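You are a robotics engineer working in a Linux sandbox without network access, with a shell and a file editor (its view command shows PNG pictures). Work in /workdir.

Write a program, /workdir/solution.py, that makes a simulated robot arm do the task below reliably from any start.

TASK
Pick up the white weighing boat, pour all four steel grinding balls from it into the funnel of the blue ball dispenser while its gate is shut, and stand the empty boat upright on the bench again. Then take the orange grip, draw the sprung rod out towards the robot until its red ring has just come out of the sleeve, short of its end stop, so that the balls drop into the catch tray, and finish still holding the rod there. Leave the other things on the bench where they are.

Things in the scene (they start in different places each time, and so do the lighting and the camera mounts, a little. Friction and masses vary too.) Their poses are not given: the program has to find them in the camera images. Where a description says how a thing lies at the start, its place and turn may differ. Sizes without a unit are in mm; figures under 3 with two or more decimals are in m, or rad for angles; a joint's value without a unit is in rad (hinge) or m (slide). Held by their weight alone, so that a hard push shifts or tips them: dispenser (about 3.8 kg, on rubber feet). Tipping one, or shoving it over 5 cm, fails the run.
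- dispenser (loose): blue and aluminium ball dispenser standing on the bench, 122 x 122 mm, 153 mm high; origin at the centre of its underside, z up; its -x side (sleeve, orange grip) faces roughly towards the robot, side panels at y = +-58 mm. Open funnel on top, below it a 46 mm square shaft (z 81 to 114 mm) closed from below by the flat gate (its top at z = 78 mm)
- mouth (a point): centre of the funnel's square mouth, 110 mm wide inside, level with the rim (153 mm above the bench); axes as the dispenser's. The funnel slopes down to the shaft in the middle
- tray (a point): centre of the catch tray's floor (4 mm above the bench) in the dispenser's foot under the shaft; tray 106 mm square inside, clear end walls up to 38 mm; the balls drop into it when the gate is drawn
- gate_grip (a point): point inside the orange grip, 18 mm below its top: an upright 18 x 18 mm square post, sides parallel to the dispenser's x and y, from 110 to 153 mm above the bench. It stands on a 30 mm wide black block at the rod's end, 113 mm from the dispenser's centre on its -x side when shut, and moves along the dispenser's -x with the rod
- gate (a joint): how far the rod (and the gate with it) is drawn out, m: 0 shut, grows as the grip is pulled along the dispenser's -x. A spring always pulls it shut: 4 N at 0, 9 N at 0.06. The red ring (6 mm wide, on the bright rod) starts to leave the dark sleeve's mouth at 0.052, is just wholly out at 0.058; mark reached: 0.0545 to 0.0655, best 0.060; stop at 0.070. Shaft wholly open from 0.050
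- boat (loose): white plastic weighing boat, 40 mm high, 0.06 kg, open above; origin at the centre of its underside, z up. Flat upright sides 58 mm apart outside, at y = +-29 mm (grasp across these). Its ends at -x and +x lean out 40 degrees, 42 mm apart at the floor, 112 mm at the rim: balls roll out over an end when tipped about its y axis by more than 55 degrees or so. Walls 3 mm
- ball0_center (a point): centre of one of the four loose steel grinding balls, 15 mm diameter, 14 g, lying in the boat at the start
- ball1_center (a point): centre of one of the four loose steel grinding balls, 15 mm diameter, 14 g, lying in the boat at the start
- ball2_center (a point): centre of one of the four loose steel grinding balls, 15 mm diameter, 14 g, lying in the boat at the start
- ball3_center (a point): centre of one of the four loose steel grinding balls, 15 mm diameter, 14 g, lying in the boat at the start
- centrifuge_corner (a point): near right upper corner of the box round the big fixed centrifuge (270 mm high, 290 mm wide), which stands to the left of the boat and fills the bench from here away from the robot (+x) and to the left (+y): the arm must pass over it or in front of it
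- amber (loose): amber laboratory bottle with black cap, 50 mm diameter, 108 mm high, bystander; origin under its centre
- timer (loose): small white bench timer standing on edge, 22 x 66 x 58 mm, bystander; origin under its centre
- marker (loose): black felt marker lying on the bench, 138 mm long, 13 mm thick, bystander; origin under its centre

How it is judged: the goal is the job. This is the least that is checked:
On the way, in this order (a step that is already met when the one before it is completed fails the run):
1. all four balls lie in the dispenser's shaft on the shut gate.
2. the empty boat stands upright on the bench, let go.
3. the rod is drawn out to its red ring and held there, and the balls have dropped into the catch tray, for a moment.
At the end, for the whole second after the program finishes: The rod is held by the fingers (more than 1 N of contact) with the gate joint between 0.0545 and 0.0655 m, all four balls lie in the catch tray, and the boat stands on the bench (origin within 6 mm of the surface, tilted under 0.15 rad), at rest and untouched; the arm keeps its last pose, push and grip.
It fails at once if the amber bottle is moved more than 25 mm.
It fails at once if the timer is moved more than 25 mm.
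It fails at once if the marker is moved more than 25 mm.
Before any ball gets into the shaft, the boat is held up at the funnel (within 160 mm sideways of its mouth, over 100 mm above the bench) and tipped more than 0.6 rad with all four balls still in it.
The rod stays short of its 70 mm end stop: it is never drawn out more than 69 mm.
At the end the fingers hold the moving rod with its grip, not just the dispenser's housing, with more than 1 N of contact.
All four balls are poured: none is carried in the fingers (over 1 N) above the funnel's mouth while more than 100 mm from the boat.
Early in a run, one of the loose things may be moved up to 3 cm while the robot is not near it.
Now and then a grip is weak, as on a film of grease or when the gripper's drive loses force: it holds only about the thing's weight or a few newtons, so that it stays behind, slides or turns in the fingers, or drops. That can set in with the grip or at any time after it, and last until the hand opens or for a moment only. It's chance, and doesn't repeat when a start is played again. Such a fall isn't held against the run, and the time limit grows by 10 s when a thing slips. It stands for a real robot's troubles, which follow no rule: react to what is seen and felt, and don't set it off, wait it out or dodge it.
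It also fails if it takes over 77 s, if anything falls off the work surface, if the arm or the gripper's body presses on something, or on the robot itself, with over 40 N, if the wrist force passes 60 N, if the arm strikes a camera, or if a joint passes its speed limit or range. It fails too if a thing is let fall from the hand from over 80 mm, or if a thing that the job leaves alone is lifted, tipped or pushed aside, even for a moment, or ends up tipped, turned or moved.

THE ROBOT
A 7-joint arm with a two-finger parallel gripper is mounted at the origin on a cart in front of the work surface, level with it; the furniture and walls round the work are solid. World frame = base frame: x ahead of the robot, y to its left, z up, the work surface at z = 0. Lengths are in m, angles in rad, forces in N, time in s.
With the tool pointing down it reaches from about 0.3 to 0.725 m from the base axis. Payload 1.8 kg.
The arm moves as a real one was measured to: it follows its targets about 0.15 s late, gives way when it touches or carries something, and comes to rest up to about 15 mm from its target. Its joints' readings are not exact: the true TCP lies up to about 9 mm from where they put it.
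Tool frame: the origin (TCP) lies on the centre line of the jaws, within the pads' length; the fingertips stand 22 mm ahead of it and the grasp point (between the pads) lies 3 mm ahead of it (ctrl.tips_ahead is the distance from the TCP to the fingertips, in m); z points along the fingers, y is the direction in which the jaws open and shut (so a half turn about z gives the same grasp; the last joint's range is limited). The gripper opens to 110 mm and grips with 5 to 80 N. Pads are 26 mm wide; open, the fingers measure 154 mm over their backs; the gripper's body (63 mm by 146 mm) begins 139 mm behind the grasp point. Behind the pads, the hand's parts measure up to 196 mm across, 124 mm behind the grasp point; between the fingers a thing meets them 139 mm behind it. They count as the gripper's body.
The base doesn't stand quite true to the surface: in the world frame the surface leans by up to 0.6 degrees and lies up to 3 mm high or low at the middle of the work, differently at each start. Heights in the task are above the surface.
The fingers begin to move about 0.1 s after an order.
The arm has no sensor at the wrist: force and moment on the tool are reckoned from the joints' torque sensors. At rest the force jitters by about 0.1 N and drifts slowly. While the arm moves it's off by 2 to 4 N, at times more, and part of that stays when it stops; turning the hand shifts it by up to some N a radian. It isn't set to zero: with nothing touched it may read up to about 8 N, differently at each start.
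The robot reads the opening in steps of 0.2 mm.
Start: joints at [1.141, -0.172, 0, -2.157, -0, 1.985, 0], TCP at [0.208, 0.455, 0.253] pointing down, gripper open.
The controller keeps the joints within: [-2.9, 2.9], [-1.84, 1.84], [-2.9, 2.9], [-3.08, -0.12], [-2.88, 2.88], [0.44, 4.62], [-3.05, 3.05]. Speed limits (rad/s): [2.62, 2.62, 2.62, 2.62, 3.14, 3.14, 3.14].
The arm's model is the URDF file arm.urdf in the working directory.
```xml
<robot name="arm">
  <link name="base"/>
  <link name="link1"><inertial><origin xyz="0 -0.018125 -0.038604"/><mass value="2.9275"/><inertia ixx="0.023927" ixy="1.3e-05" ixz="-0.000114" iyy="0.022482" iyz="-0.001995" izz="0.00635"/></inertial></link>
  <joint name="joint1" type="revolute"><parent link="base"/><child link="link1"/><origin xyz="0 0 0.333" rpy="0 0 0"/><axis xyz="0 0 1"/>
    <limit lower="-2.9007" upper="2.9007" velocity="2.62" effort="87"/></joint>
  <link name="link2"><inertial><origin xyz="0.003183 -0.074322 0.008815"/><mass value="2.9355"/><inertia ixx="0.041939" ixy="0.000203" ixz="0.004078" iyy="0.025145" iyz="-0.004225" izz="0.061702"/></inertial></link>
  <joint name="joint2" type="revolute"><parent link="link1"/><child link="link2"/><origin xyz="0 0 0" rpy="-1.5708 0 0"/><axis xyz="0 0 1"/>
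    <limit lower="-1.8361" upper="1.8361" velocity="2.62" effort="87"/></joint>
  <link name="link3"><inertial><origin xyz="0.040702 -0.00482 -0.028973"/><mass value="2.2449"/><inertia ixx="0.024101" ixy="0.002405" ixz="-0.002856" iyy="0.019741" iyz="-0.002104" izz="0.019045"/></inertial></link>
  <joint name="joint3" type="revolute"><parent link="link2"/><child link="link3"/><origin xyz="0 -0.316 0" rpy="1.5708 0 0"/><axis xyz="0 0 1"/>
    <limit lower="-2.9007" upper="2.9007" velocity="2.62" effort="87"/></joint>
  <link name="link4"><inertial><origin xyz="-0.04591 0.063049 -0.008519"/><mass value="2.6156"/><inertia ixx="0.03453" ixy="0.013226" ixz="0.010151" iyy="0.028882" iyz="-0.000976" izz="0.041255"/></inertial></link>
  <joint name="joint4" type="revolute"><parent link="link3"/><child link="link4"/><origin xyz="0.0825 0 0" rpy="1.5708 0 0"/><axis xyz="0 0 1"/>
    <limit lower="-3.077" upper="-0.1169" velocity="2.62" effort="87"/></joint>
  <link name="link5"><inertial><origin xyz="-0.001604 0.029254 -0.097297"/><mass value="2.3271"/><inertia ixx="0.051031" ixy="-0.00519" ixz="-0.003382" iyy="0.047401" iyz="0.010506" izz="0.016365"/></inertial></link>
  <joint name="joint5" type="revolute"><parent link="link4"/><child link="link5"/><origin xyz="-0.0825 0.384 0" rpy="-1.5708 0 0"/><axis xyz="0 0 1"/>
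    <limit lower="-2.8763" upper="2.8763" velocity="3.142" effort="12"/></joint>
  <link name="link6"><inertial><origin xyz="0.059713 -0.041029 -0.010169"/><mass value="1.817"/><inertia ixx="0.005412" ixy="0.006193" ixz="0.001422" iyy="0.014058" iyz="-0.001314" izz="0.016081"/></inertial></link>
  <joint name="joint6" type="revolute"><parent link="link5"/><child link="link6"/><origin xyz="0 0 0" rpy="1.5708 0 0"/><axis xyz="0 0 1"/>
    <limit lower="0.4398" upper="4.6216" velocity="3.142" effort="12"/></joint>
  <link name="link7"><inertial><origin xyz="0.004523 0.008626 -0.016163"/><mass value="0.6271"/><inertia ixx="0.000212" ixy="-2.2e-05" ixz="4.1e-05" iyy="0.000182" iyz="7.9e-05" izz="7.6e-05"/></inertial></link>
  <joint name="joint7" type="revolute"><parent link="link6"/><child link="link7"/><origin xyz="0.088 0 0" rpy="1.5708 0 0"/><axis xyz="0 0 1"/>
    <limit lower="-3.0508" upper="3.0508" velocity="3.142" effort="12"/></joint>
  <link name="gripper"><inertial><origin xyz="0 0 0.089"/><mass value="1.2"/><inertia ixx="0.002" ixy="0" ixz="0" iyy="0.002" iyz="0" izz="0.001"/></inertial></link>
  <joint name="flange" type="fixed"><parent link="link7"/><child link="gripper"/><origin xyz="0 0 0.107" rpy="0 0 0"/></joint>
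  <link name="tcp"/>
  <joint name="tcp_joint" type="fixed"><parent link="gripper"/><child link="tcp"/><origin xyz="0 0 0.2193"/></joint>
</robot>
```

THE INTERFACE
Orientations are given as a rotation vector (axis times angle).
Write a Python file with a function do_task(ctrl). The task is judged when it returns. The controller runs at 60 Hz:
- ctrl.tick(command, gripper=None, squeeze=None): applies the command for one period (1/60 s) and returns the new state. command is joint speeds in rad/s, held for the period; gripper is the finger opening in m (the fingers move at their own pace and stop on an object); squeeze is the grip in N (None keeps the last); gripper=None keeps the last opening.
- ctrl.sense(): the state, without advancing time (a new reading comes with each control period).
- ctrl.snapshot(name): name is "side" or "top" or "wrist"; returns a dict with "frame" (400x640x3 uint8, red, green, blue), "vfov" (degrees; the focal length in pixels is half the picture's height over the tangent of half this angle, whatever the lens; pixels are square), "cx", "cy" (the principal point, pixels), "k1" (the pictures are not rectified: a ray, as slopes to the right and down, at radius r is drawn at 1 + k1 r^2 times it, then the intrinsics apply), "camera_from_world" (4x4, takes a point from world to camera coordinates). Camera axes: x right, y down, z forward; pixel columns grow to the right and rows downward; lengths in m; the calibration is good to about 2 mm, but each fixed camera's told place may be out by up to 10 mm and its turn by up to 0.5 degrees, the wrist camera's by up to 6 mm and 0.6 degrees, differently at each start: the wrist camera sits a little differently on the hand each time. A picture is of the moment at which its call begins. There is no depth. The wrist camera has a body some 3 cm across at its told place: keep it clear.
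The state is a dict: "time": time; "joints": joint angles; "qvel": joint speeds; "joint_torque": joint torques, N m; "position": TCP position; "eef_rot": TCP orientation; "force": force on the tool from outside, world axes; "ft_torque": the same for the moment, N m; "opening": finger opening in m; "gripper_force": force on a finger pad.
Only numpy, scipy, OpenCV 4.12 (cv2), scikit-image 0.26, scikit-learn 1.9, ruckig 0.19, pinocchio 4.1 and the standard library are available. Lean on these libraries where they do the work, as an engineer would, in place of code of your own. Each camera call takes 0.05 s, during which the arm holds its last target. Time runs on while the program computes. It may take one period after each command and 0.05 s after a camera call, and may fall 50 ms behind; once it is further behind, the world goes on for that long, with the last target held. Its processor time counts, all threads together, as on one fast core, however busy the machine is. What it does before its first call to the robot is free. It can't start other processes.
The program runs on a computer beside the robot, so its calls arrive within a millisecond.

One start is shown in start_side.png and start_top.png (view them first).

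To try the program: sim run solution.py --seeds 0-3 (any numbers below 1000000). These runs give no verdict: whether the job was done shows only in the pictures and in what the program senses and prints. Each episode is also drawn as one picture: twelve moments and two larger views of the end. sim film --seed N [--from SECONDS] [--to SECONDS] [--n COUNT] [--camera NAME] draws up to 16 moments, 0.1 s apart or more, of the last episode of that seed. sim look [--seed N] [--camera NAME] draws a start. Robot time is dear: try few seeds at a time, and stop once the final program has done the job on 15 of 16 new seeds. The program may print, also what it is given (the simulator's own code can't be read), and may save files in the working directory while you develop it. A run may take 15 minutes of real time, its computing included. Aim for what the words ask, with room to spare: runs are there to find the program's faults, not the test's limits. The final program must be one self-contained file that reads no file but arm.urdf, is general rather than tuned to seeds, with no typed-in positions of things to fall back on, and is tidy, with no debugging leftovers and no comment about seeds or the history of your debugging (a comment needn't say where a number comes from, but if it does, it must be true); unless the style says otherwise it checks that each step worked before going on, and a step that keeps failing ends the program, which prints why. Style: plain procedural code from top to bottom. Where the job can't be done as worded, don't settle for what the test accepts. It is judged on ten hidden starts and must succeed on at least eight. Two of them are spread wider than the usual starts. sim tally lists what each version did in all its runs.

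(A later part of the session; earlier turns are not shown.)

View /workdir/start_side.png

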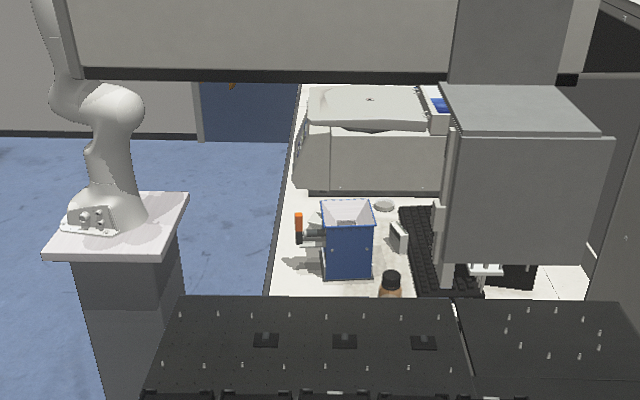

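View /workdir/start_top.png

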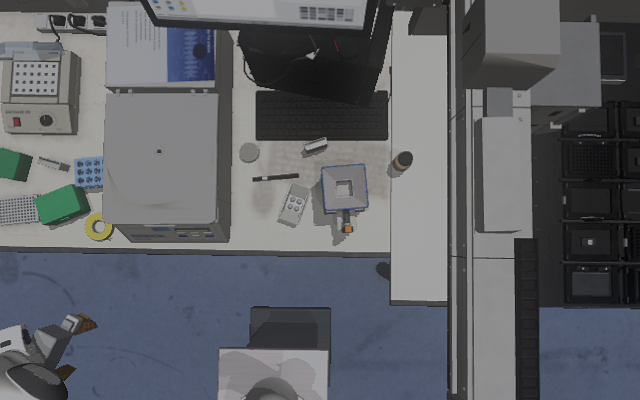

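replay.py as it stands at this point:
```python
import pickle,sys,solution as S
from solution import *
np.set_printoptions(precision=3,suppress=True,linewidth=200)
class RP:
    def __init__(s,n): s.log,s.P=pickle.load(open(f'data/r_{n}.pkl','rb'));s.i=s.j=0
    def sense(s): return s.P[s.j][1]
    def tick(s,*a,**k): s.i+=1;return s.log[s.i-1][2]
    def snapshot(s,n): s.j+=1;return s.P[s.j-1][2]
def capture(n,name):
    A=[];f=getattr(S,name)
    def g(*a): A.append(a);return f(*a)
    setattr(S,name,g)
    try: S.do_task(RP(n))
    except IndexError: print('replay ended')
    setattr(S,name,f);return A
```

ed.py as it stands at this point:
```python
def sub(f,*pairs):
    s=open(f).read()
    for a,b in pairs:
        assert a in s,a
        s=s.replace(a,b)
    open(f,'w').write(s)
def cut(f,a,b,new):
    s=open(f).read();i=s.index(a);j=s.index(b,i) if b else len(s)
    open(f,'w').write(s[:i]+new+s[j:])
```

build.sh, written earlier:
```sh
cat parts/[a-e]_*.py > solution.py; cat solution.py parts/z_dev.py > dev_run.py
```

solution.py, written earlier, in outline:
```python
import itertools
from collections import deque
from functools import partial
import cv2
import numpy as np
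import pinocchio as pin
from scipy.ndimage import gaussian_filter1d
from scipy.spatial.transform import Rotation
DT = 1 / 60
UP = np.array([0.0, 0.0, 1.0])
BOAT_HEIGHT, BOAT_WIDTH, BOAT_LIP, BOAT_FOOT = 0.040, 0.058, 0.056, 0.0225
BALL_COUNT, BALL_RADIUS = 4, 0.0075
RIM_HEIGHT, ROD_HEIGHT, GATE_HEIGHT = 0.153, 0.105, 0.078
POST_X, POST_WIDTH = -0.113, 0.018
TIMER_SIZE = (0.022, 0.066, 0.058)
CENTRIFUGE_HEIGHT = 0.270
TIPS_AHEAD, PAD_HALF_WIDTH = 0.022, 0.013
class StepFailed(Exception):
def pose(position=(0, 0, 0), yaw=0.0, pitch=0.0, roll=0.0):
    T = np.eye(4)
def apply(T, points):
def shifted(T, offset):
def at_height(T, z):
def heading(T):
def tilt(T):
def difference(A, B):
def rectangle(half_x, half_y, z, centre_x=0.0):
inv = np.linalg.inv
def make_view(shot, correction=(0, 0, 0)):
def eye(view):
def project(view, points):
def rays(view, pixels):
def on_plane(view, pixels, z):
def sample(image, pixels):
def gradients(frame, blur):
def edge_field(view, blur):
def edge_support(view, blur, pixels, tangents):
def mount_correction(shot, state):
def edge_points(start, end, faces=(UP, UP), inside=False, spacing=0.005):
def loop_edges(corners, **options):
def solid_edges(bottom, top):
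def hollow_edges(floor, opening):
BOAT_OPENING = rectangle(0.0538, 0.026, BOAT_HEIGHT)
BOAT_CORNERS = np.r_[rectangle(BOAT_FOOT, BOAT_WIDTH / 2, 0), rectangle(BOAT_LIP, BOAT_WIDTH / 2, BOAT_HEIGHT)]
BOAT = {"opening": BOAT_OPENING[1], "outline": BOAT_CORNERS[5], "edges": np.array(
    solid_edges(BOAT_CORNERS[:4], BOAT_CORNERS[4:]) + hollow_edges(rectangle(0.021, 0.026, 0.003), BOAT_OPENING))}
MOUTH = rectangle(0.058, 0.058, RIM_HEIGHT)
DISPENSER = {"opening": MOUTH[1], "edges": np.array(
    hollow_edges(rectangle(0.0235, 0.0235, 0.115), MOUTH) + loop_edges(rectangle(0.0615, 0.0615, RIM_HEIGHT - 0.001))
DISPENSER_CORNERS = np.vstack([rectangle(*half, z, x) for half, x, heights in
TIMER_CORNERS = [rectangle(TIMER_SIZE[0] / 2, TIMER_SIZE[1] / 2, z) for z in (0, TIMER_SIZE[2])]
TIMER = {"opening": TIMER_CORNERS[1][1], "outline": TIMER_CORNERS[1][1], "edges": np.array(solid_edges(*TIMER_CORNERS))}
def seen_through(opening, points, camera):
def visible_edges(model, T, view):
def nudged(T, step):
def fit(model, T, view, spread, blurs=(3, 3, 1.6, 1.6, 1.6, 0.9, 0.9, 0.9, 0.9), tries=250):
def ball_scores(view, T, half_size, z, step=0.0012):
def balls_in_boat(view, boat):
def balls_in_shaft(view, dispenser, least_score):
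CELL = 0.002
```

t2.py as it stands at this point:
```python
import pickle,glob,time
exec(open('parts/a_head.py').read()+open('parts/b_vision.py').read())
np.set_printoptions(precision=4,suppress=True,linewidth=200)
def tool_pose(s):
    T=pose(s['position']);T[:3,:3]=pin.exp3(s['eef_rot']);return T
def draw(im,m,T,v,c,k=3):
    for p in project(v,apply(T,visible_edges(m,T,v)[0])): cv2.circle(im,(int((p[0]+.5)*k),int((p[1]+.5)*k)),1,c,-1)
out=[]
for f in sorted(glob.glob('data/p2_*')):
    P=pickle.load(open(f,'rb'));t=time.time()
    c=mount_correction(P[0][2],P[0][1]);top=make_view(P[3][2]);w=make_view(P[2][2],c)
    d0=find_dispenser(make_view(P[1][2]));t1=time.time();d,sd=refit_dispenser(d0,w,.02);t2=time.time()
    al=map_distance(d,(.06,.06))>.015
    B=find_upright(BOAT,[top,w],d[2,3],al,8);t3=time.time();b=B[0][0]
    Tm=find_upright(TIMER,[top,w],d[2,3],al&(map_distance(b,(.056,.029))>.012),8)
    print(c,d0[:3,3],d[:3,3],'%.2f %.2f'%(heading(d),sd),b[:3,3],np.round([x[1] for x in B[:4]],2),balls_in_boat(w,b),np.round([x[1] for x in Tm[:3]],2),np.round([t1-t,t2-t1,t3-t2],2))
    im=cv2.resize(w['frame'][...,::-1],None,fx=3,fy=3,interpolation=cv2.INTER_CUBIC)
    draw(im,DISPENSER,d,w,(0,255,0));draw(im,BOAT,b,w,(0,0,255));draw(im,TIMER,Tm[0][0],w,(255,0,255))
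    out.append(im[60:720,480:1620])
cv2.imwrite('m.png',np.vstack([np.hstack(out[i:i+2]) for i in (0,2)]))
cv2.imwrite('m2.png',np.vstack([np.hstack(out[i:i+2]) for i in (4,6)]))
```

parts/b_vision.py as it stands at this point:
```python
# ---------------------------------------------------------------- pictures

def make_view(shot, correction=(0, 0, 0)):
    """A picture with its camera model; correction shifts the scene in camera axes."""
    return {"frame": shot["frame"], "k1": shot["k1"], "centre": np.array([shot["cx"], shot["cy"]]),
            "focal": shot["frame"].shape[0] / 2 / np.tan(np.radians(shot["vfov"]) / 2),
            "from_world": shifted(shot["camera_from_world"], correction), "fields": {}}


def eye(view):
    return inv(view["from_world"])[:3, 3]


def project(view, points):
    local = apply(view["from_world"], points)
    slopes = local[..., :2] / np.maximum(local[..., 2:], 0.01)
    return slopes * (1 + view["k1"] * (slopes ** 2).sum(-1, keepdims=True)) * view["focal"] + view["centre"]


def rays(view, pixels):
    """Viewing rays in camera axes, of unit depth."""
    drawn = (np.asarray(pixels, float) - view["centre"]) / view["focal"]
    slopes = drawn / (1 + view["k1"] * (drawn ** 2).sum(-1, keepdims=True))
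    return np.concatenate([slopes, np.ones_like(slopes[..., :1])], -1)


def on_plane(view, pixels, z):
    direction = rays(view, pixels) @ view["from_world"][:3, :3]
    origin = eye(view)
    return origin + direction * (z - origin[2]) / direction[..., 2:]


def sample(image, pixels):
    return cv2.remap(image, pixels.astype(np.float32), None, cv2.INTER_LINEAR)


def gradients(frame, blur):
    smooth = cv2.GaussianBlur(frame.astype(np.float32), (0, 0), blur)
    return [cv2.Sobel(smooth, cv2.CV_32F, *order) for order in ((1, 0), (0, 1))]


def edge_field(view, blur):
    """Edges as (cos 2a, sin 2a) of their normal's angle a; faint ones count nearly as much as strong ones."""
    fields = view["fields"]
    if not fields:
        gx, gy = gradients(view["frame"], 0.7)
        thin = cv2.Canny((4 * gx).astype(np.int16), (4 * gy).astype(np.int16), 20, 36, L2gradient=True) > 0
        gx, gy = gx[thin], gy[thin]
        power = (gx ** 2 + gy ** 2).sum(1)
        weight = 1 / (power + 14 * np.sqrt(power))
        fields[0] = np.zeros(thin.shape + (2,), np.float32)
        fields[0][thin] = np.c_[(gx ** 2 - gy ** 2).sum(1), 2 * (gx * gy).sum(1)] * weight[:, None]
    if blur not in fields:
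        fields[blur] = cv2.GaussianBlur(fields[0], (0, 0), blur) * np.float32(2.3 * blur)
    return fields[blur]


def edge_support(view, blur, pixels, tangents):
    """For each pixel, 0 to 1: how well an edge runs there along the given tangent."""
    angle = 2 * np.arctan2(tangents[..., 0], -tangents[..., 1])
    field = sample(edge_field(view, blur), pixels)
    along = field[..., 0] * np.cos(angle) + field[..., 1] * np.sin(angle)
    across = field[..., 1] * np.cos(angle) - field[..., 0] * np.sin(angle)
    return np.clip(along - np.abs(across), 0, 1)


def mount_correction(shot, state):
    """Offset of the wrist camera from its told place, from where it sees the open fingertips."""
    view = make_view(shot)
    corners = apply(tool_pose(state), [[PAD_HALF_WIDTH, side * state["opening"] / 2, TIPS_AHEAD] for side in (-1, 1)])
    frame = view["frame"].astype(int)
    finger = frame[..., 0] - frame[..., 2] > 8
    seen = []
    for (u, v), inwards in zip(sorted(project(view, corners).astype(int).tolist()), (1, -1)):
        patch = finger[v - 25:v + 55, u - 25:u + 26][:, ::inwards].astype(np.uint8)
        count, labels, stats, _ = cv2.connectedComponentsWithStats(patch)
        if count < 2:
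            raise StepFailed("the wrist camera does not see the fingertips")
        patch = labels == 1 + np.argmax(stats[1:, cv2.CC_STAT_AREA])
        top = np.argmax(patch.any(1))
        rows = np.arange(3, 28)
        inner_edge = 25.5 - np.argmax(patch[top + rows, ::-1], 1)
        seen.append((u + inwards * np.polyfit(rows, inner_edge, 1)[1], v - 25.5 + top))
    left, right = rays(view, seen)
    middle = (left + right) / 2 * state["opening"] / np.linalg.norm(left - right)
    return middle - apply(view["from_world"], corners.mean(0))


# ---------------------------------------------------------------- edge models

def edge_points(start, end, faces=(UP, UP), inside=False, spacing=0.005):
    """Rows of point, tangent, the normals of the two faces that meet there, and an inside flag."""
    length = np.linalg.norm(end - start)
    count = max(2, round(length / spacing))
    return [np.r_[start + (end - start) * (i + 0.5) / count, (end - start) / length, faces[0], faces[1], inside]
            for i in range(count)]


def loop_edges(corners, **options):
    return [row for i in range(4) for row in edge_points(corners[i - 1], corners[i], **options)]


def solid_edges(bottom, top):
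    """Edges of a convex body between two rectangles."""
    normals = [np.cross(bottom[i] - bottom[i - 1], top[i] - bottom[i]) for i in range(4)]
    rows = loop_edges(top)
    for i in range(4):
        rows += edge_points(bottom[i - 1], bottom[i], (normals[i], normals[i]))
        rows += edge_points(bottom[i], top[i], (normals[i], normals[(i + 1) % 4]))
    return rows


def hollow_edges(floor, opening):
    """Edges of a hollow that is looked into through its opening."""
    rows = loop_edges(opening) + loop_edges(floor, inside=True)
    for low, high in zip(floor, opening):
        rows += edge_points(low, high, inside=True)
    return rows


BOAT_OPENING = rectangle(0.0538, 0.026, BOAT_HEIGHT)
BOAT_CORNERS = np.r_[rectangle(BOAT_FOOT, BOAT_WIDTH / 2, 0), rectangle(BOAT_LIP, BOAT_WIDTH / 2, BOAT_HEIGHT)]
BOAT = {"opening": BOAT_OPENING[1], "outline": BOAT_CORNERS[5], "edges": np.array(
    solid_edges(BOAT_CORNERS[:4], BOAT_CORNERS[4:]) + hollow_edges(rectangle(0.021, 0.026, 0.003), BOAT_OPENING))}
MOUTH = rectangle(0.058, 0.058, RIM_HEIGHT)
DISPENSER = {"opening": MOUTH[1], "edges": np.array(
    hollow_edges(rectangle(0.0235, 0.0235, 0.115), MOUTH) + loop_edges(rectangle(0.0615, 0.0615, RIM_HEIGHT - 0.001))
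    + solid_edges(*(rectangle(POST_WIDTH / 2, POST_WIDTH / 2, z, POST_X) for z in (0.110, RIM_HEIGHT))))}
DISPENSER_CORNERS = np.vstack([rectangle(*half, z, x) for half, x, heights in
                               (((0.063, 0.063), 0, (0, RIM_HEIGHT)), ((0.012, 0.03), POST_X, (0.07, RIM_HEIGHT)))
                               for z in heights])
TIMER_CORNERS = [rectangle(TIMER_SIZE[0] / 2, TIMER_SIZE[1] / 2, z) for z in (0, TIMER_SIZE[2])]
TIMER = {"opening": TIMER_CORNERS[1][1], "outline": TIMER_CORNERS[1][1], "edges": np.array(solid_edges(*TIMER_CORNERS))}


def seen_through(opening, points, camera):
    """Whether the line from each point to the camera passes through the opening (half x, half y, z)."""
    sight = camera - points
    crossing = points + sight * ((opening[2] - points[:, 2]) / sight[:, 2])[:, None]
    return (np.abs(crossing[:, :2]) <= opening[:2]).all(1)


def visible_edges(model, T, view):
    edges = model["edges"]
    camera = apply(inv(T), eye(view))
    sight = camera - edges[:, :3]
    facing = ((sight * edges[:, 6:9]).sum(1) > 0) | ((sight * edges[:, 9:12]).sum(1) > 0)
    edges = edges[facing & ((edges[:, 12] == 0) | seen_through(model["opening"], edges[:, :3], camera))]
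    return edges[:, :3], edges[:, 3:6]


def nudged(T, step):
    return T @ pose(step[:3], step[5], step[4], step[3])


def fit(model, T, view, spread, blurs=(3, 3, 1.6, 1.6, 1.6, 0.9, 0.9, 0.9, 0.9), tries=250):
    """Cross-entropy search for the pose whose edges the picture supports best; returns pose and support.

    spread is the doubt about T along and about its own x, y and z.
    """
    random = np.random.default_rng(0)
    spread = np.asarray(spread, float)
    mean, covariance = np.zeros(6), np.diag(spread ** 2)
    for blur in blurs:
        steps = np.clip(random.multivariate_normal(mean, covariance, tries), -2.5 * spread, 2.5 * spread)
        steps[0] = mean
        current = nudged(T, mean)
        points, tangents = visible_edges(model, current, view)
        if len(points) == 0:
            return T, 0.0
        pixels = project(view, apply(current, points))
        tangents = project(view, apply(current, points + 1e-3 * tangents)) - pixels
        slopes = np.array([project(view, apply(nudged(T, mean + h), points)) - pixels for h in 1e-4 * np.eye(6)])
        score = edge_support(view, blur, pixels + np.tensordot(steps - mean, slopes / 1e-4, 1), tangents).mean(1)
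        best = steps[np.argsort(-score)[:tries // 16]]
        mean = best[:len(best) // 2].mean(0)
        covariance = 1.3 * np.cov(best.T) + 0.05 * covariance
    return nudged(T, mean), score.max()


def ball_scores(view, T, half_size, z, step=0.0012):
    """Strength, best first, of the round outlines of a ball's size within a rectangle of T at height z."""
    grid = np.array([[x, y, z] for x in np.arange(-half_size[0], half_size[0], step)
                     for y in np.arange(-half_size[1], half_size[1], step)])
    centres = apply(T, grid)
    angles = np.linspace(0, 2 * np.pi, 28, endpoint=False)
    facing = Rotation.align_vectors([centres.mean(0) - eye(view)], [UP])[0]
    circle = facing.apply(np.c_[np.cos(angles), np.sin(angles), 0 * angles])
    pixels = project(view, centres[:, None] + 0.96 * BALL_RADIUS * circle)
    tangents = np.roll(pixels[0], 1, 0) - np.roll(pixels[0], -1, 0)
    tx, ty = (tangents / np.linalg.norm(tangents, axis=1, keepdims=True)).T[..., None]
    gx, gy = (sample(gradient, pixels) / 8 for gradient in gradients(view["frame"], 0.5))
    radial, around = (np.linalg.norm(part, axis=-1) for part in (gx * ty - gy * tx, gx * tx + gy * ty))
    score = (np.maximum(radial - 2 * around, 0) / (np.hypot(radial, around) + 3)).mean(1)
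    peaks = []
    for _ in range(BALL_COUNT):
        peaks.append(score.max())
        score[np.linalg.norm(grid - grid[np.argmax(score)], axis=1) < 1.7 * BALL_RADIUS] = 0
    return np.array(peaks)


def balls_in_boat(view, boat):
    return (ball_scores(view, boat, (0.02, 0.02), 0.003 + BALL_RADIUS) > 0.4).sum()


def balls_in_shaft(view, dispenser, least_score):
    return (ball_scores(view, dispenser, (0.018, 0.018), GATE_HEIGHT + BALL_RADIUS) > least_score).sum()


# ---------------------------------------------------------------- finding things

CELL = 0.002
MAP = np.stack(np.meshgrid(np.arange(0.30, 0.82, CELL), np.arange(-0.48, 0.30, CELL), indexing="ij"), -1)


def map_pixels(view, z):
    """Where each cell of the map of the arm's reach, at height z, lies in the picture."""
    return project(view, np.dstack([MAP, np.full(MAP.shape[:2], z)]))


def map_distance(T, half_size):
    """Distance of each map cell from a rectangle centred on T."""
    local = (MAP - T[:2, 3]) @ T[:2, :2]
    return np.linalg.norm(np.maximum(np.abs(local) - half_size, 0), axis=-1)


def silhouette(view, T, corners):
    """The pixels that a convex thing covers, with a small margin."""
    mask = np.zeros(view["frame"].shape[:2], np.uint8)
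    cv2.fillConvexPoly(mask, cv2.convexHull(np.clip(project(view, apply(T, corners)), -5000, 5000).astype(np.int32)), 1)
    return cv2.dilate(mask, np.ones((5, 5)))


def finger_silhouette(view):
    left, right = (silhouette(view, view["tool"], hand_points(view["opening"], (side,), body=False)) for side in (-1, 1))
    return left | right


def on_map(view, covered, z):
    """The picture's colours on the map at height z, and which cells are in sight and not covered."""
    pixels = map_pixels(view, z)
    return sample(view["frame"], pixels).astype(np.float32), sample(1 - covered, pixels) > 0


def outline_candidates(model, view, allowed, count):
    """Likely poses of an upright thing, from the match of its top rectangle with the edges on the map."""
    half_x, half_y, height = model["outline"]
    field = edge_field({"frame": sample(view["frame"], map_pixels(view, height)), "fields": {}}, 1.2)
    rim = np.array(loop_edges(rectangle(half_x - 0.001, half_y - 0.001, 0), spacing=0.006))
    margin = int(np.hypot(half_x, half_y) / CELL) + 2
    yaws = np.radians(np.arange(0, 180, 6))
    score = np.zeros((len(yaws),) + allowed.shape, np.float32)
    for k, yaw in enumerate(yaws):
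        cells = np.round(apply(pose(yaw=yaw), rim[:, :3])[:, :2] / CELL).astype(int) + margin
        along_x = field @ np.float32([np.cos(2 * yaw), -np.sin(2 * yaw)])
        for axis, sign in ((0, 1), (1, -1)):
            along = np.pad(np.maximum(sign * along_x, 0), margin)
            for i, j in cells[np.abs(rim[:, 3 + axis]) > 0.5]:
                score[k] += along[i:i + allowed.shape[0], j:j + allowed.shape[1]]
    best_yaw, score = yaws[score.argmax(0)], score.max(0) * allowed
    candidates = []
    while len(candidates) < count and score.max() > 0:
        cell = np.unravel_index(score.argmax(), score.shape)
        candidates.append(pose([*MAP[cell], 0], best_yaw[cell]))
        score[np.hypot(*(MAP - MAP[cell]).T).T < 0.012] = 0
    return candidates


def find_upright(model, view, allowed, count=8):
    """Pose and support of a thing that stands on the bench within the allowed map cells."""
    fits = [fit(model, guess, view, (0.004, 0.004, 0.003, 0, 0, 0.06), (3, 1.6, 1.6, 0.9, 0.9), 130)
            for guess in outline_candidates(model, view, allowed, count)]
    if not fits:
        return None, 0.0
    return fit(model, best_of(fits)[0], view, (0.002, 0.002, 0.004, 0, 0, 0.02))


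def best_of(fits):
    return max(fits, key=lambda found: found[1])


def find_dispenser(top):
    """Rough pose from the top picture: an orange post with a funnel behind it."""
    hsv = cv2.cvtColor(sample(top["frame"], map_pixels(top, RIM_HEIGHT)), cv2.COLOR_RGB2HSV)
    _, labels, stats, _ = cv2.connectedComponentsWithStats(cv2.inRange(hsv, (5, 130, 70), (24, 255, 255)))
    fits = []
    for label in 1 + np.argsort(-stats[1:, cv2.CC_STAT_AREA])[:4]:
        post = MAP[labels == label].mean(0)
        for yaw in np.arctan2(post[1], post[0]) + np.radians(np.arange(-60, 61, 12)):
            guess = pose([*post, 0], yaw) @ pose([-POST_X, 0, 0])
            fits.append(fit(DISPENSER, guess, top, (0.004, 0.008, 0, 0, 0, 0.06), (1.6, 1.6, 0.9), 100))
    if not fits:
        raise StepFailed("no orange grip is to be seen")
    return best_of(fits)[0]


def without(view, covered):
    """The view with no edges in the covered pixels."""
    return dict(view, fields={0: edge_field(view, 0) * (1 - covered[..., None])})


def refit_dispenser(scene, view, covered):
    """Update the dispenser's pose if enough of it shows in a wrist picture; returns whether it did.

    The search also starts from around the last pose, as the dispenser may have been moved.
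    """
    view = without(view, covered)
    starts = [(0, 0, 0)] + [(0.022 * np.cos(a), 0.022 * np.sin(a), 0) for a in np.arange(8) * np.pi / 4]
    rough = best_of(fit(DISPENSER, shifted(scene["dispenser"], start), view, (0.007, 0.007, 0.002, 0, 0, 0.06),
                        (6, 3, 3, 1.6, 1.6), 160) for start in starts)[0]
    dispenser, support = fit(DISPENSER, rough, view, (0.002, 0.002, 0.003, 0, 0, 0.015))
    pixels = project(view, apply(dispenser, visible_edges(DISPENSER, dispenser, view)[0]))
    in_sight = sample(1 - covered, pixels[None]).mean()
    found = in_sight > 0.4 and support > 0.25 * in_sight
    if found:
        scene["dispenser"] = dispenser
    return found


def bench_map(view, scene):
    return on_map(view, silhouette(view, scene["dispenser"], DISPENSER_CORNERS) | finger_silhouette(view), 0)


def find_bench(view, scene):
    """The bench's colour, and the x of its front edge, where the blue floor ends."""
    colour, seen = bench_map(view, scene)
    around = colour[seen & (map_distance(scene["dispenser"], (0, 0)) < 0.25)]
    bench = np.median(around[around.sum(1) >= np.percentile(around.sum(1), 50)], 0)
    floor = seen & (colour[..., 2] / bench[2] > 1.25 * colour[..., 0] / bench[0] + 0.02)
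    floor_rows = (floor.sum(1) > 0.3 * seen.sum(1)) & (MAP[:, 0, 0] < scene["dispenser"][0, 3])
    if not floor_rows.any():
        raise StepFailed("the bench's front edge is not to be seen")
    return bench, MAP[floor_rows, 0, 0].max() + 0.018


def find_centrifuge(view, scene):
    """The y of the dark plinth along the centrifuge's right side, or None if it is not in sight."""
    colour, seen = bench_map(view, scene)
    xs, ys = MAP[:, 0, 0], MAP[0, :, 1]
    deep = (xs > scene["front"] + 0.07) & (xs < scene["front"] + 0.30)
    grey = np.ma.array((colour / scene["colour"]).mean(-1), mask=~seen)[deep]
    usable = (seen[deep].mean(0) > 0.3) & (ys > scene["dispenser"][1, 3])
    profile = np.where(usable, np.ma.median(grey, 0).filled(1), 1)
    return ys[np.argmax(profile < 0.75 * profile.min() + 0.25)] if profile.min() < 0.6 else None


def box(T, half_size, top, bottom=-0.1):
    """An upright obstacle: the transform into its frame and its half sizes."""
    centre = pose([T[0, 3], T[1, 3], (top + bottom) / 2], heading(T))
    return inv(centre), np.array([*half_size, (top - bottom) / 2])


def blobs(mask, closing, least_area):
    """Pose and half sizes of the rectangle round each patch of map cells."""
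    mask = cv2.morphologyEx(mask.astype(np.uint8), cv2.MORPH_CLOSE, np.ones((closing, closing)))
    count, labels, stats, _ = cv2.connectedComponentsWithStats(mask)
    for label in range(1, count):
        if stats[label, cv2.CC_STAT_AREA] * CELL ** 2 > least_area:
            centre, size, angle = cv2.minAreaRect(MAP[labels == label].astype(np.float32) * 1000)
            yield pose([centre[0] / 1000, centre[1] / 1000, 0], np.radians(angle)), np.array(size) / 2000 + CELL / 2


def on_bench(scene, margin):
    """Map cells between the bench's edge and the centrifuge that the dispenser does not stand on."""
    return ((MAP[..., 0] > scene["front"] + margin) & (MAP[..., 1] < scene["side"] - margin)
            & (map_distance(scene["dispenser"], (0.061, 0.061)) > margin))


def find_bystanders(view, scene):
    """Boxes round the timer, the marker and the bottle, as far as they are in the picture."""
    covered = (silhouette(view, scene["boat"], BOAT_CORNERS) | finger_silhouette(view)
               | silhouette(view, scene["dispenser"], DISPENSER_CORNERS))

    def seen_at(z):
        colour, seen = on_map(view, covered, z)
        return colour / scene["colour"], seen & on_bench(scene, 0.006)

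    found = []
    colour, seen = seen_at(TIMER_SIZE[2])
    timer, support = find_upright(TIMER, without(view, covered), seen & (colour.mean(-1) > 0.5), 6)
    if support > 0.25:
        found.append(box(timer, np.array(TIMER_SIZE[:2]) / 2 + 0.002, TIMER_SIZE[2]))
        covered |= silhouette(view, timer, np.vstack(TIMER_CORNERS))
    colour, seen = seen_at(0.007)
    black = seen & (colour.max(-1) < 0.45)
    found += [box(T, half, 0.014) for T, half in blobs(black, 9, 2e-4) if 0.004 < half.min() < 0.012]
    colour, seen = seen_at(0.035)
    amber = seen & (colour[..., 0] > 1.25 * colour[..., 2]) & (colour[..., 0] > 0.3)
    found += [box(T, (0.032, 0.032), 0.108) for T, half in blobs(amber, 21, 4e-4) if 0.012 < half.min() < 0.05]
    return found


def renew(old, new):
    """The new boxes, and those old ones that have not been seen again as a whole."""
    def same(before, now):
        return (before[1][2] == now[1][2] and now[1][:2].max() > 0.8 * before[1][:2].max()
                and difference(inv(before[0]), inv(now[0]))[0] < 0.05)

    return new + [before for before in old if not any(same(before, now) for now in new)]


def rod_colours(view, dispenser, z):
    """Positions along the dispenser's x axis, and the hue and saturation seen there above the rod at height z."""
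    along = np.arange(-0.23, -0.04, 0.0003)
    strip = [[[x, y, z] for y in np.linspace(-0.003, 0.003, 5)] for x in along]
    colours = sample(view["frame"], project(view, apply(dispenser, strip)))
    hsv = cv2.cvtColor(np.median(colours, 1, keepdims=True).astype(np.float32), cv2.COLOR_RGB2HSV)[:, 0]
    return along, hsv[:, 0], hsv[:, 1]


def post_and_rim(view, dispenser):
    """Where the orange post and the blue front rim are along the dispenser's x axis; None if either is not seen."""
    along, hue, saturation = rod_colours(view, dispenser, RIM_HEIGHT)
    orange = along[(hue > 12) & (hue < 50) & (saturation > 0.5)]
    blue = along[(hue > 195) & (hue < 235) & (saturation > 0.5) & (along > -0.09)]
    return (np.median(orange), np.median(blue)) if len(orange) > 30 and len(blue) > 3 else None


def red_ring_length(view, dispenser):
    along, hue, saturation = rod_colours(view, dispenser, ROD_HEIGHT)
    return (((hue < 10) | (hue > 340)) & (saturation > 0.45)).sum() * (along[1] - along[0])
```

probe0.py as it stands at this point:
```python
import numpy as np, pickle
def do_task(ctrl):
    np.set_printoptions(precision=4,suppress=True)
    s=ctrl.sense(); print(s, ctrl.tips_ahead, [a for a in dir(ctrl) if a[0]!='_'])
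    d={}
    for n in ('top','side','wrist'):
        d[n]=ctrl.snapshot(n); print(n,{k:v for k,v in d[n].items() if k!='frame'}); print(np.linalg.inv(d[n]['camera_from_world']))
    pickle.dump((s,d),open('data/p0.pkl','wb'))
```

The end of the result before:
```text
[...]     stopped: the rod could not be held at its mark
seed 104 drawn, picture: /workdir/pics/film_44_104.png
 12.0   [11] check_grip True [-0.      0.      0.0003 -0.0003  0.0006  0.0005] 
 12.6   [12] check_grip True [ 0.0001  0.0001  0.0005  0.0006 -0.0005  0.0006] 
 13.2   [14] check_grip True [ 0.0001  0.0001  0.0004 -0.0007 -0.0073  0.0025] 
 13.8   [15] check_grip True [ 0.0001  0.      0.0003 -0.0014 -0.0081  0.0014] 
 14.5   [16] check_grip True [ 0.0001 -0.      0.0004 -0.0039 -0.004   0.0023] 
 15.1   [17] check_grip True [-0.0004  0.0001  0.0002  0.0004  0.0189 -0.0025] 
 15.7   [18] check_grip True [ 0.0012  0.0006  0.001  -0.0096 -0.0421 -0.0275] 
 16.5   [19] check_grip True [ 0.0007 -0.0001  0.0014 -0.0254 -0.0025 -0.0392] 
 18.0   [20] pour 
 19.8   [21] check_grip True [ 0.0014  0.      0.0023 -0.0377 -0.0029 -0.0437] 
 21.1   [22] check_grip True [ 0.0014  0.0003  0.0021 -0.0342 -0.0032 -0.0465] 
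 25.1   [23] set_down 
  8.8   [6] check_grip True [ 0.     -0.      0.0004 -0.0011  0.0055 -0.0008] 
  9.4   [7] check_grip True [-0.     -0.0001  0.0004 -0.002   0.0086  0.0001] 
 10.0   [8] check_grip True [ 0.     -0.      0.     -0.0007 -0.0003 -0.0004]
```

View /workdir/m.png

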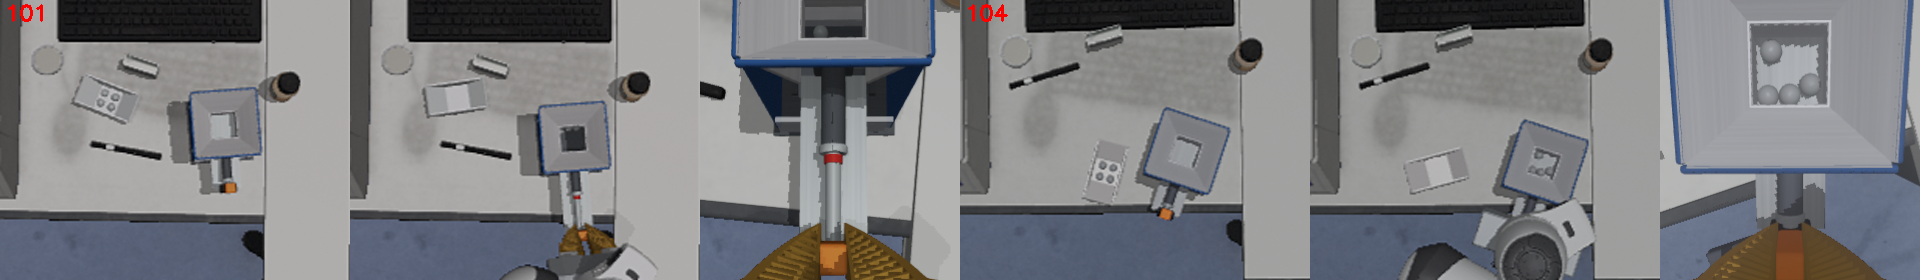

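```bash
cd /workdir; tail -12 data/r_104.txt; python - <<'E'
from replay import *
import glob,re
v,d=capture(104,'post_and_rim')[0]
a,h,s=rod_colours(v,d,RIM_HEIGHT)
print([(round(x*1000),round(y),round(float(z),2)) for x,y,z in zip(a,h,s) if -.135<x<-.095][::5]);print([(round(x*1000),round(y),round(float(z),2)) for x,y,z in zip(a,h,s) if -.066<x<-.052][::2])
cv2.imwrite('m.png',cv2.resize(v['frame'][...,::-1],None,fx=2,fy=2))
E
```

View /workdir/m.png

```text
 36.4   [28] follow True dur 0.6 len 0.005 dev 0.0008 end 0.0007 dF 1.8
 36.4   [29] refit_dispenser True [ 0.5132 -0.2509 -0.0028] -0.32
 37.6   [29] follow True dur 1.1 len 0.050 dev 0.0012 end 0.0011 dF 2.8
 38.5   [30] post_and_rim None
 38.5   [30] pull_rod 
 40.1   [30] follow True dur 0.9 len 0.054 dev 0.0041 end 0.0030 dF 3.0
 40.7   [30] follow True dur 0.6 len 0.005 dev 0.0009 end 0.0008 dF 2.4
 40.7   [31] refit_dispenser True [ 0.5131 -0.251  -0.0032] -0.32
 41.9   [31] follow True dur 1.1 len 0.051 dev 0.0012 end 0.0011 dF 2.5
 42.7   [32] post_and_rim None
 42.7   [32] pull_rod 
 44.4   [32] follow True dur 0.9 len 0.054 dev 0.0041 end 0.0030 dF 3.6
 26.9 s  four balls are in the shaft and the boat stands on the bench
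 29.9 s  the grip on the rod did not hold
 34.2 s  the grip on the rod did not hold
 38.5 s  the grip on the rod did not hold
 42.7 s  the grip on the rod did not hold
stopped: the rod could not be held at its mark
[(-135, 150, 0.03), (-133, 150, 0.03), (-132, 150, 0.03), (-130, 180, 0.03), (-129, 180, 0.01), (-127, 180, 0.03), (-126, 150, 0.03), (-124, 21, 0.46), (-123, 24, 0.75), (-121, 25, 0.75), (-120, 24, 0.75), (-118, 24, 0.73), (-117, 24, 0.73), (-115, 24, 0.73), (-114, 24, 0.73), (-112, 24, 0.72), (-111, 23, 0.71), (-109, 23, 0.7), (-108, 22, 0.7), (-106, 22, 0.69), (-105, 22, 0.68), (-103, 21, 0.67), (-102, 21, 0.66), (-100, 21, 0.65), (-99, 21, 0.65), (-97, 21, 0.64), (-96, 20, 0.63)]
[(-66, 224, 0.11), (-65, 225, 0.12), (-65, 225, 0.12), (-64, 225, 0.12), (-64, 229, 0.11), (-63, 224, 0.11), (-62, 229, 0.11), (-62, 222, 0.18), (-61, 220, 0.39), (-61, 220, 0.48), (-60, 220, 0.5), (-59, 218, 0.51), (-59, 218, 0.44), (-58, 222, 0.15), (-58, 220, 0.08), (-57, 225, 0.08), (-56, 225, 0.05), (-56, 230, 0.04), (-55, 231, 0.04), (-55, 230, 0.04), (-54, 223, 0.04), (-53, 231, 0.04), (-53, 230, 0.04), (-52, 230, 0.04)]
```

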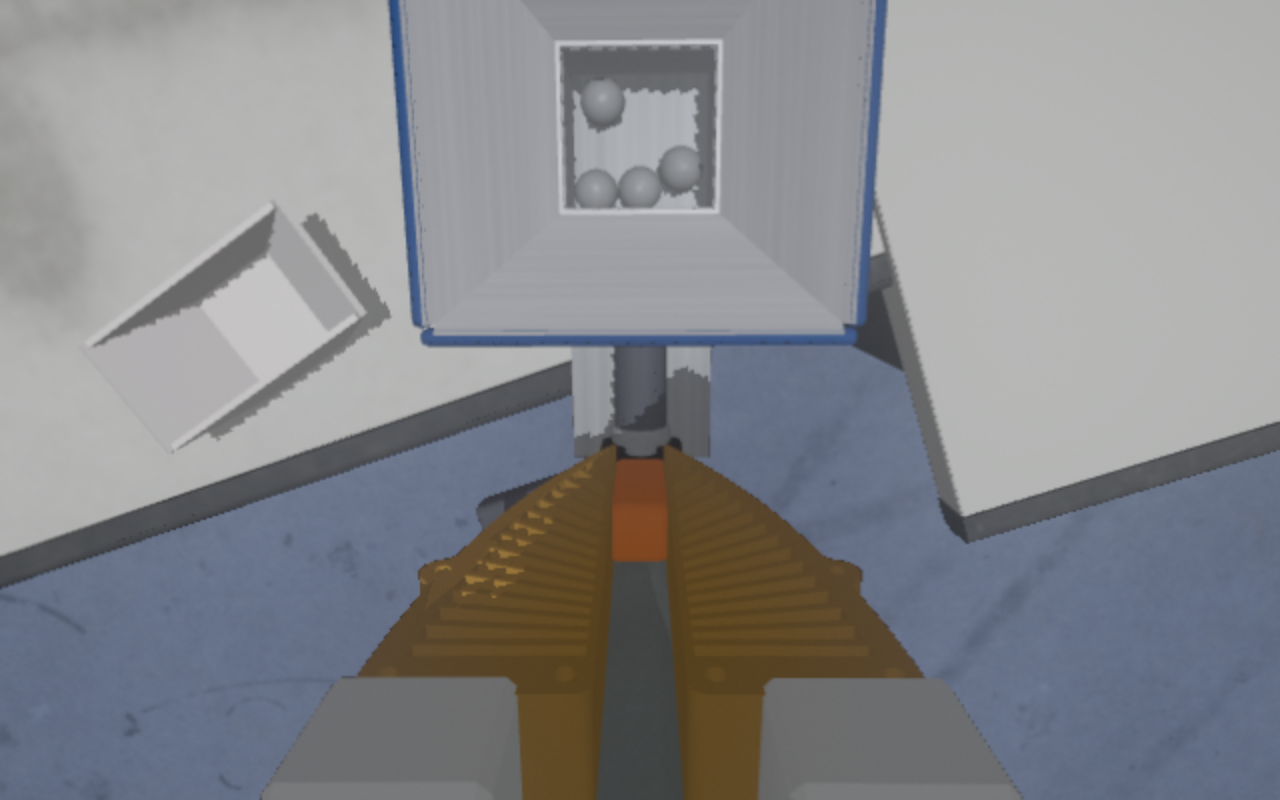

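```bash
cd /workdir; python - <<'E'
from ed import *
f='parts/b_vision.py'
cut(f,"    orange = along[(hue > 12)","def red_ring",'''    found = []
    for tint in ((hue > 12) & (hue < 50), (hue > 195) & (hue < 240) & (along > -0.085)):
        strength = saturation * tint
        if strength.max() < 0.2:
            return None
        found.append(np.median(along[strength > 0.7 * strength.max()]))
    return found


''')
sub(f,("(saturation > 0.45)).sum()","(saturation > 0.3)).sum()"),("(5, 130, 70)","(5, 95, 60)"),("cv2.CC_STAT_AREA])[:4]","cv2.CC_STAT_AREA])[:6]"),("> 1.25 * colour[..., 0] / bench[0] + 0.02","> 1.15 * colour[..., 0] / bench[0] + 0.02"),
("black = seen & (colour.max(-1) < 0.45)","black = seen & (colour.max(-1) < 0.5)"),("if profile.min() < 0.6 else","if profile.min() < 0.7 else"))
E
sh build.sh; cat > t16.py <<'E'
import pickle,glob,time
from solution import *
np.set_printoptions(precision=3,suppress=True,linewidth=200)
s,d=pickle.load(open('data/p0.pkl','rb'))
def haze(sh,k,tint): return dict(sh,frame=np.clip((sh['frame']*(1-k)+170*k)*tint,0,255).astype(np.uint8))
VAR=((0,(1,1,1)),(.25,(1,1,1)),(.1,(1.1,1,.85)),(.1,(.88,1,1.12)),(0,(.6,.6,.6)))
for i in list(range(1,9))+list(range(11,51)):
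    sh=dict(d['top'],frame=cv2.imread(f'pics/look_{i}.png')[...,::-1].copy());R=[]
    for k,t in VAR:
        try:T=find_dispenser(make_view(haze(sh,k,t)));R.append([*T[:2,3],heading(T)])
        except StepFailed:R.append([0,0,0])
    R=np.array(R)
    if (np.ptp(R,axis=0)>[.012,.012,.1]).any() or not(.47<R[0,0]<.72 and -.42<R[0,1]<-.05): print('top',i,R)
for f in sorted(glob.glob('data/r_*.pkl')+glob.glob('data/p2*.pkl')):
    P=pickle.load(open(f,'rb'));P=P[1] if 'r_' in f else P;R=[];d0=find_dispenser(make_view(P[1][2]))
    for k,t in VAR:
      try:
        c=mount_correction(haze(P[0][2],k,t),P[0][1]);w=make_view(haze(P[2][2],k,t),c);w.update(tool=tool_pose(P[2][1]),opening=P[2][1]['opening'])
        sc=dict(dispenser=d0);ok=refit_dispenser(sc,w,finger_silhouette(w));sc['colour'],sc['front']=find_bench(w,sc);sc['side']=find_centrifuge(w,sc) or 0
        sc['boat'],sb=find_upright(BOAT,w,on_bench(sc,.012),10);by=find_bystanders(w,sc)
        R.append([*c*1000,ok,sc['front'],sc['side'],*sc['boat'][:2,3],sb,sum(abs(b[1][2]-.079)<.001 for b in by),sum(b[1][:2].max() for b in by if abs(b[1][2]-.057)<.001)])
      except StepFailed as e: print(f,k,t,e)
    R=np.array(R);print(f[5:],'mount',np.ptp(R[:,:3],axis=0).round(1),R[:,3].min(),'front',R[:,4].min().round(3),R[:,4].max().round(3),'side',R[:,5].min().round(3),R[:,5].max().round(3),'boat',np.ptp(R[:,6:8],axis=0),R[:,8].round(2),R[:,9],R[:,10])
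E
OMP_NUM_THREADS=1 python t16.py
```

```text
p2_181061.pkl mount [0.3 0.6 1.3] 1.0 front 0.438 0.44 side 0.12 0.12 boat [0.001 0.   ] [0.53 0.52 0.53 0.53 0.51] [1. 1. 1. 1. 1.] [0.069 0.068 0.07  0.069 0.069]
p2_181144.pkl mount [1.2 0.6 6.3] 1.0 front 0.442 0.444 side 0.122 0.126 boat [0.002 0.001] [0.59 0.57 0.57 0.59 0.57] [1. 1. 1. 0. 1.] [0.07  0.105 0.07  0.069 0.07 ]
p2_181229.pkl mount [  0.4  23.2 109. ] 0.0 front 0.402 0.438 side 0.124 0.164 boat [0.016 0.008] [0.59 0.57 0.43 0.58 0.56] [1. 1. 1. 1. 1.] [0.07  0.069 0.075 0.07  0.07 ]
p2_181323.pkl mount [0.2 0.3 1.8] 1.0 front 0.44 0.442 side 0.126 0.126 boat [0.001 0.001] [0.55 0.55 0.55 0.55 0.54] [1. 1. 1. 1. 1.] [0.07  0.069 0.07  0.07  0.07 ]
p2_181419.pkl mount [0.3 0.1 1.3] 1.0 front 0.442 0.442 side 0.126 0.128 boat [0.001 0.   ] [0.45 0.44 0.45 0.45 0.43] [0. 0. 0. 0. 0.] [0.07  0.073 0.069 0.068 0.07 ]
p2_181516.pkl mount [1.3 1.1 4.7] 1.0 front 0.434 0.436 side 0.122 0.122 boat [0.002 0.001] [0.45 0.44 0.45 0.45 0.43] [1. 1. 1. 1. 1.] [0.068 0.068 0.069 0.068 0.068]
p2_181617.pkl mount [2.8 3.2 4.1] 1.0 front 0.436 0.44 side 0.126 0.128 boat [0.004 0.003] [0.59 0.57 0.58 0.58 0.55] [1. 1. 1. 1. 1.] [0.07  0.069 0.07  0.069 0.07 ]
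p2_181713.pkl mount [0.2 0.1 0.9] 1.0 front 0.436 0.438 side 0.128 0.128 boat [0. 0.] [0.51 0.51 0.51 0.51 0.49] [1. 1. 1. 1. 1.] [0.07  0.063 0.07  0.07  0.07 ]
r_10.pkl mount [2.8 3.2 4.1] 1.0 front 0.44 0.444 side 0.124 0.126 boat [0.004 0.003] [0.57 0.55 0.56 0.56 0.53] [1. 1. 1. 1. 1.] [0.071 0.07  0.07  0.07  0.07 ]
r_100.pkl mount [ 2.1  0.6 10. ] 1.0 front 0.446 0.446 side 0.118 0.12 boat [0.001 0.002] [0.42 0.41 0.41 0.41 0.4 ] [1. 1. 1. 1. 1.] [0.07  0.069 0.07  0.069 0.07 ]
r_101.pkl mount [0.3 0.2 1.2] 1.0 front 0.436 0.438 side 0.122 0.122 boat [0.002 0.001] [0.46 0.45 0.45 0.46 0.44] [1. 1. 1. 1. 1.] [0.07  0.069 0.069 0.069 0.07 ]
r_102.pkl mount [0.3 0.6 1.7] 1.0 front 0.444 0.446 side 0.122 0.122 boat [0.001 0.   ] [0.44 0.42 0.43 0.43 0.41] [1. 1. 1. 1. 1.] [0.07 0.07 0.07 0.07 0.07]
r_103.pkl mount [ 2.   1.8 15.6] 1.0 front 0.442 0.448 side 0.116 0.12 boat [0.005 0.002] [0.44 0.43 0.44 0.43 0.42] [1. 1. 1. 1. 1.] [0.069 0.    0.06  0.067 0.069]
r_104.pkl mount [0.3 0.6 2.1] 1.0 front 0.438 0.44 side 0.122 0.124 boat [0.001 0.   ] [0.49 0.47 0.48 0.48 0.46] [1. 1. 1. 1. 1.] [0.069 0.062 0.069 0.069 0.069]
r_11.pkl mount [0.3 0.6 1.3] 1.0 front 0.444 0.446 side 0.116 0.116 boat [0.001 0.   ] [0.5  0.49 0.49 0.49 0.48] [1. 1. 1. 1. 1.] [0.07  0.069 0.07  0.07  0.07 ]
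r_13.pkl mount [0.3 0.2 1.7] 0.0 front 0.448 0.448 side 0.12 0.12 boat [0.    0.001] [0.36 0.35 0.36 0.35 0.34] [1. 1. 1. 1. 1.] [0.082 0.069 0.085 0.084 0.082]
r_19.pkl mount [1.2 0.6 6.3] 1.0 front 0.448 0.45 side 0.122 0.126 boat [0.002 0.001] [0.58 0.57 0.57 0.58 0.55] [1. 1. 0. 0. 1.] [0.071 0.085 0.071 0.07  0.071]
r_2.pkl mount [0.3 0.6 1.2] 1.0 front 0.446 0.448 side 0.12 0.122 boat [0. 0.] [0.56 0.55 0.55 0.56 0.55] [1. 1. 1. 1. 1.] [0.084 0.07  0.071 0.071 0.085]
r_20.pkl mount [0.4 0.6 1. ] 1.0 front 0.442 0.444 side -0.174 -0.174 boat [0.003 0.001] [0.26 0.26 0.26 0.27 0.25] [1. 1. 1. 1. 1.] [0. 0. 0. 0. 0.]
r_28.pkl mount [0.3 0.1 1.2] 1.0 front 0.448 0.45 side 0.126 0.126 boat [0. 0.] [0.47 0.46 0.47 0.46 0.45] [1. 1. 1. 1. 1.] [0.071 0.071 0.071 0.071 0.071]
r_36.pkl mount [0.3 0.1 1.3] 1.0 front 0.448 0.45 side 0.128 0.128 boat [0.004 0.   ] [0.43 0.42 0.43 0.43 0.4 ] [0. 0. 0. 0. 0.] [0.07 0.07 0.07 0.07 0.07]
Traceback (most recent call last):
  File "/workdir/t16.py", line 18, in <module>
    c=mount_correction(haze(P[0][2],k,t),P[0][1]);w=make_view(haze(P[2][2],k,t),c);w.update(tool=tool_pose(P[2][1]),opening=P[2][1]['opening'])
  File "/workdir/solution.py", line 158, in mount_correction
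    inner_edge = 25.5 - np.argmax(patch[top + rows, ::-1], 1)
                                  ~~~~~^^^^^^^^^^^^^^^^^^
IndexError: index 80 is out of bounds for axis 0 with size 80
```

```bash
cd /workdir; python - <<'E'
from ed import *
f='parts/b_vision.py'
cut(f,'    frame = view["frame"].astype(int)','        top = np.argmax(patch','''    frame = view["frame"].astype(float)
    warmth = (frame[..., 0] - frame[..., 2]) / (frame[..., 0] + frame[..., 2] + 10)
    seen = []
    for (u, v), inwards in zip(sorted(project(view, corners).astype(int).tolist()), (1, -1)):
        patch = warmth[v - 25:v + 55, u - 25:u + 26][:, ::inwards]
        floor, finger = np.median(patch[:12]), np.median(patch[45:60, :8])
        _, labels, stats, _ = cv2.connectedComponentsWithStats(np.uint8(patch > 0.55 * floor + 0.45 * finger))
        if finger < floor + 0.1:
            raise StepFailed("the wrist camera does not see the fingertips")
        patch = labels == 1 + np.argmax(stats[1:, cv2.CC_STAT_AREA])
''')
cut(f,"    grey = np.ma.array","    return ys[np.argmax",'''    grey = np.where(seen, (colour / scene["colour"]).mean(-1), np.nan)[deep]
    usable = (seen[deep].mean(0) > 0.5) & (ys > scene["dispenser"][1, 3] + 0.12)
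    profile = np.ones(len(ys))
    profile[usable] = np.nanpercentile(grey[:, usable], 70, axis=0)
''')
sub(f,("profile < 0.75 * profile.min() + 0.25","profile < 0.8 * profile.min() + 0.2"))
s=open('t16.py').read();a=s.index("for i in list");b=s.index("for f in sorted");open('t16.py','w').write(s[:a]+s[b:])
E
sh build.sh; OMP_NUM_THREADS=1 python t16.py | cut -c1-110; python - <<'E'
import pickle,glob
from solution import *
np.set_printoptions(precision=1,suppress=True)
C=[]
for f in sorted(glob.glob('data/r_*.pkl')):
    P=pickle.load(open(f,'rb'))[1];C.append(mount_correction(P[0][2],P[0][1])*1000)
C=np.array(C);print(C.T,C.mean(0))
E
```

```text
p2_181061.pkl mount [0. 0. 0.] 1.0 front 0.438 0.44 side 0.12 0.12 boat [0.001 0.   ] [0.53 0.52 0.53 0.53 0.5
p2_181144.pkl mount [0. 0. 0.] 1.0 front 0.442 0.444 side 0.126 0.126 boat [0.001 0.   ] [0.59 0.58 0.58 0.59 
p2_181229.pkl mount [0. 0. 0.] 1.0 front 0.438 0.438 side 0.124 0.124 boat [0.001 0.   ] [0.59 0.57 0.58 0.58 
p2_181323.pkl mount [0. 0. 0.] 1.0 front 0.44 0.442 side 0.126 0.126 boat [0.    0.001] [0.55 0.55 0.56 0.55 0
p2_181419.pkl mount [0. 0. 0.] 1.0 front 0.442 0.442 side 0.128 0.128 boat [0.002 0.001] [0.45 0.44 0.45 0.45 
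p2_181516.pkl mount [0. 0. 0.] 1.0 front 0.436 0.436 side 0.122 0.122 boat [0.001 0.   ] [0.45 0.44 0.45 0.45 
p2_181617.pkl mount [0. 0. 0.] 1.0 front 0.438 0.44 side 0.13 0.13 boat [0.001 0.   ] [0.59 0.57 0.58 0.58 0.5
p2_181713.pkl mount [0. 0. 0.] 1.0 front 0.436 0.438 side 0.128 0.128 boat [0. 0.] [0.51 0.51 0.51 0.51 0.49] 
r_10.pkl mount [0. 0. 0.] 1.0 front 0.442 0.444 side 0.126 0.128 boat [0. 0.] [0.57 0.55 0.56 0.56 0.53] [1. 1
r_100.pkl mount [0. 0. 0.] 1.0 front 0.446 0.446 side 0.12 0.122 boat [0. 0.] [0.42 0.41 0.41 0.41 0.4 ] [1. 1
r_101.pkl mount [0. 0. 0.] 1.0 front 0.436 0.438 side 0.124 0.124 boat [0.001 0.   ] [0.46 0.45 0.45 0.46 0.44
r_102.pkl mount [0. 0. 0.] 1.0 front 0.444 0.446 side 0.122 0.122 boat [0.001 0.   ] [0.44 0.42 0.43 0.43 0.41
r_103.pkl mount [0.1 0.  0.3] 1.0 front 0.442 0.444 side 0.122 0.122 boat [0.001 0.   ] [0.44 0.43 0.44 0.44 0
r_104.pkl mount [0. 0. 0.] 1.0 front 0.438 0.44 side 0.124 0.124 boat [0. 0.] [0.49 0.47 0.48 0.48 0.46] [1. 1
r_11.pkl mount [0. 0. 0.] 1.0 front 0.444 0.446 side 0.118 0.118 boat [0. 0.] [0.5  0.49 0.49 0.49 0.48] [1. 1
r_13.pkl mount [0. 0. 0.] 0.0 front 0.448 0.448 side 0.122 0.122 boat [0.    0.001] [0.36 0.35 0.36 0.35 0.34]
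r_19.pkl mount [0. 0. 0.] 1.0 front 0.448 0.448 side 0.126 0.126 boat [0.003 0.001] [0.57 0.57 0.57 0.58 0.56]
r_2.pkl mount [0. 0. 0.] 1.0 front 0.446 0.448 side 0.122 0.122 boat [0.001 0.001] [0.55 0.55 0.56 0.56 0.55] 
r_20.pkl mount [0. 0. 0.] 1.0 front 0.442 0.444 side 0.126 0.126 boat [0.002 0.001] [0.42 0.42 0.42 0.42 0.41]
r_28.pkl mount [0. 0. 0.] 1.0 front 0.448 0.45 side 0.126 0.126 boat [0. 0.] [0.47 0.46 0.47 0.46 0.45] [1. 1.
r_36.pkl mount [0. 0. 0.] 1.0 front 0.448 0.45 side 0.128 0.128 boat [0.003 0.   ] [0.43 0.42 0.43 0.43 0.4 ] 
r_38.pkl mount [0.  0.  0.1] 1.0 front 0.444 0.446 side 0.124 0.124 boat [0.001 0.001] [0.5  0.49 0.51 0.5  0.
r_4.pkl mount [0. 0. 0.] 1.0 front 0.44 0.442 side 0.128 0.128 boat [0.001 0.001] [0.45 0.44 0.45 0.46 0.44] [
r_43.pkl mount [0. 0. 0.] 1.0 front 0.448 0.45 side 0.122 0.122 boat [0.002 0.002] [0.54 0.53 0.54 0.54 0.52] 
r_45.pkl mount [0. 0. 0.] 1.0 front 0.446 0.446 side 0.124 0.124 boat [0.001 0.001] [0.39 0.38 0.38 0.39 0.37]
[[-4.1 -0.3  0.6 -0.3  2.7 -1.1  2.6  3.6 -3.1  1.4 -0.  -2.2  2.1  1.
  -0.1  0.4  0.3]
 [ 3.2  4.3  4.2 -2.8  3.4  3.9  4.9  1.2  1.7  5.1  1.9 -3.2 -1.2  4.2
  -1.4 -3.4  3.5]
 [ 2.9 -1.  -2.3  3.8  0.1 -1.4  2.5 -3.7 -1.2  0.7 -3.   0.2  1.4 -1.8
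   3.1 -3.5  1.2]] [ 0.2  1.7 -0.1]
```

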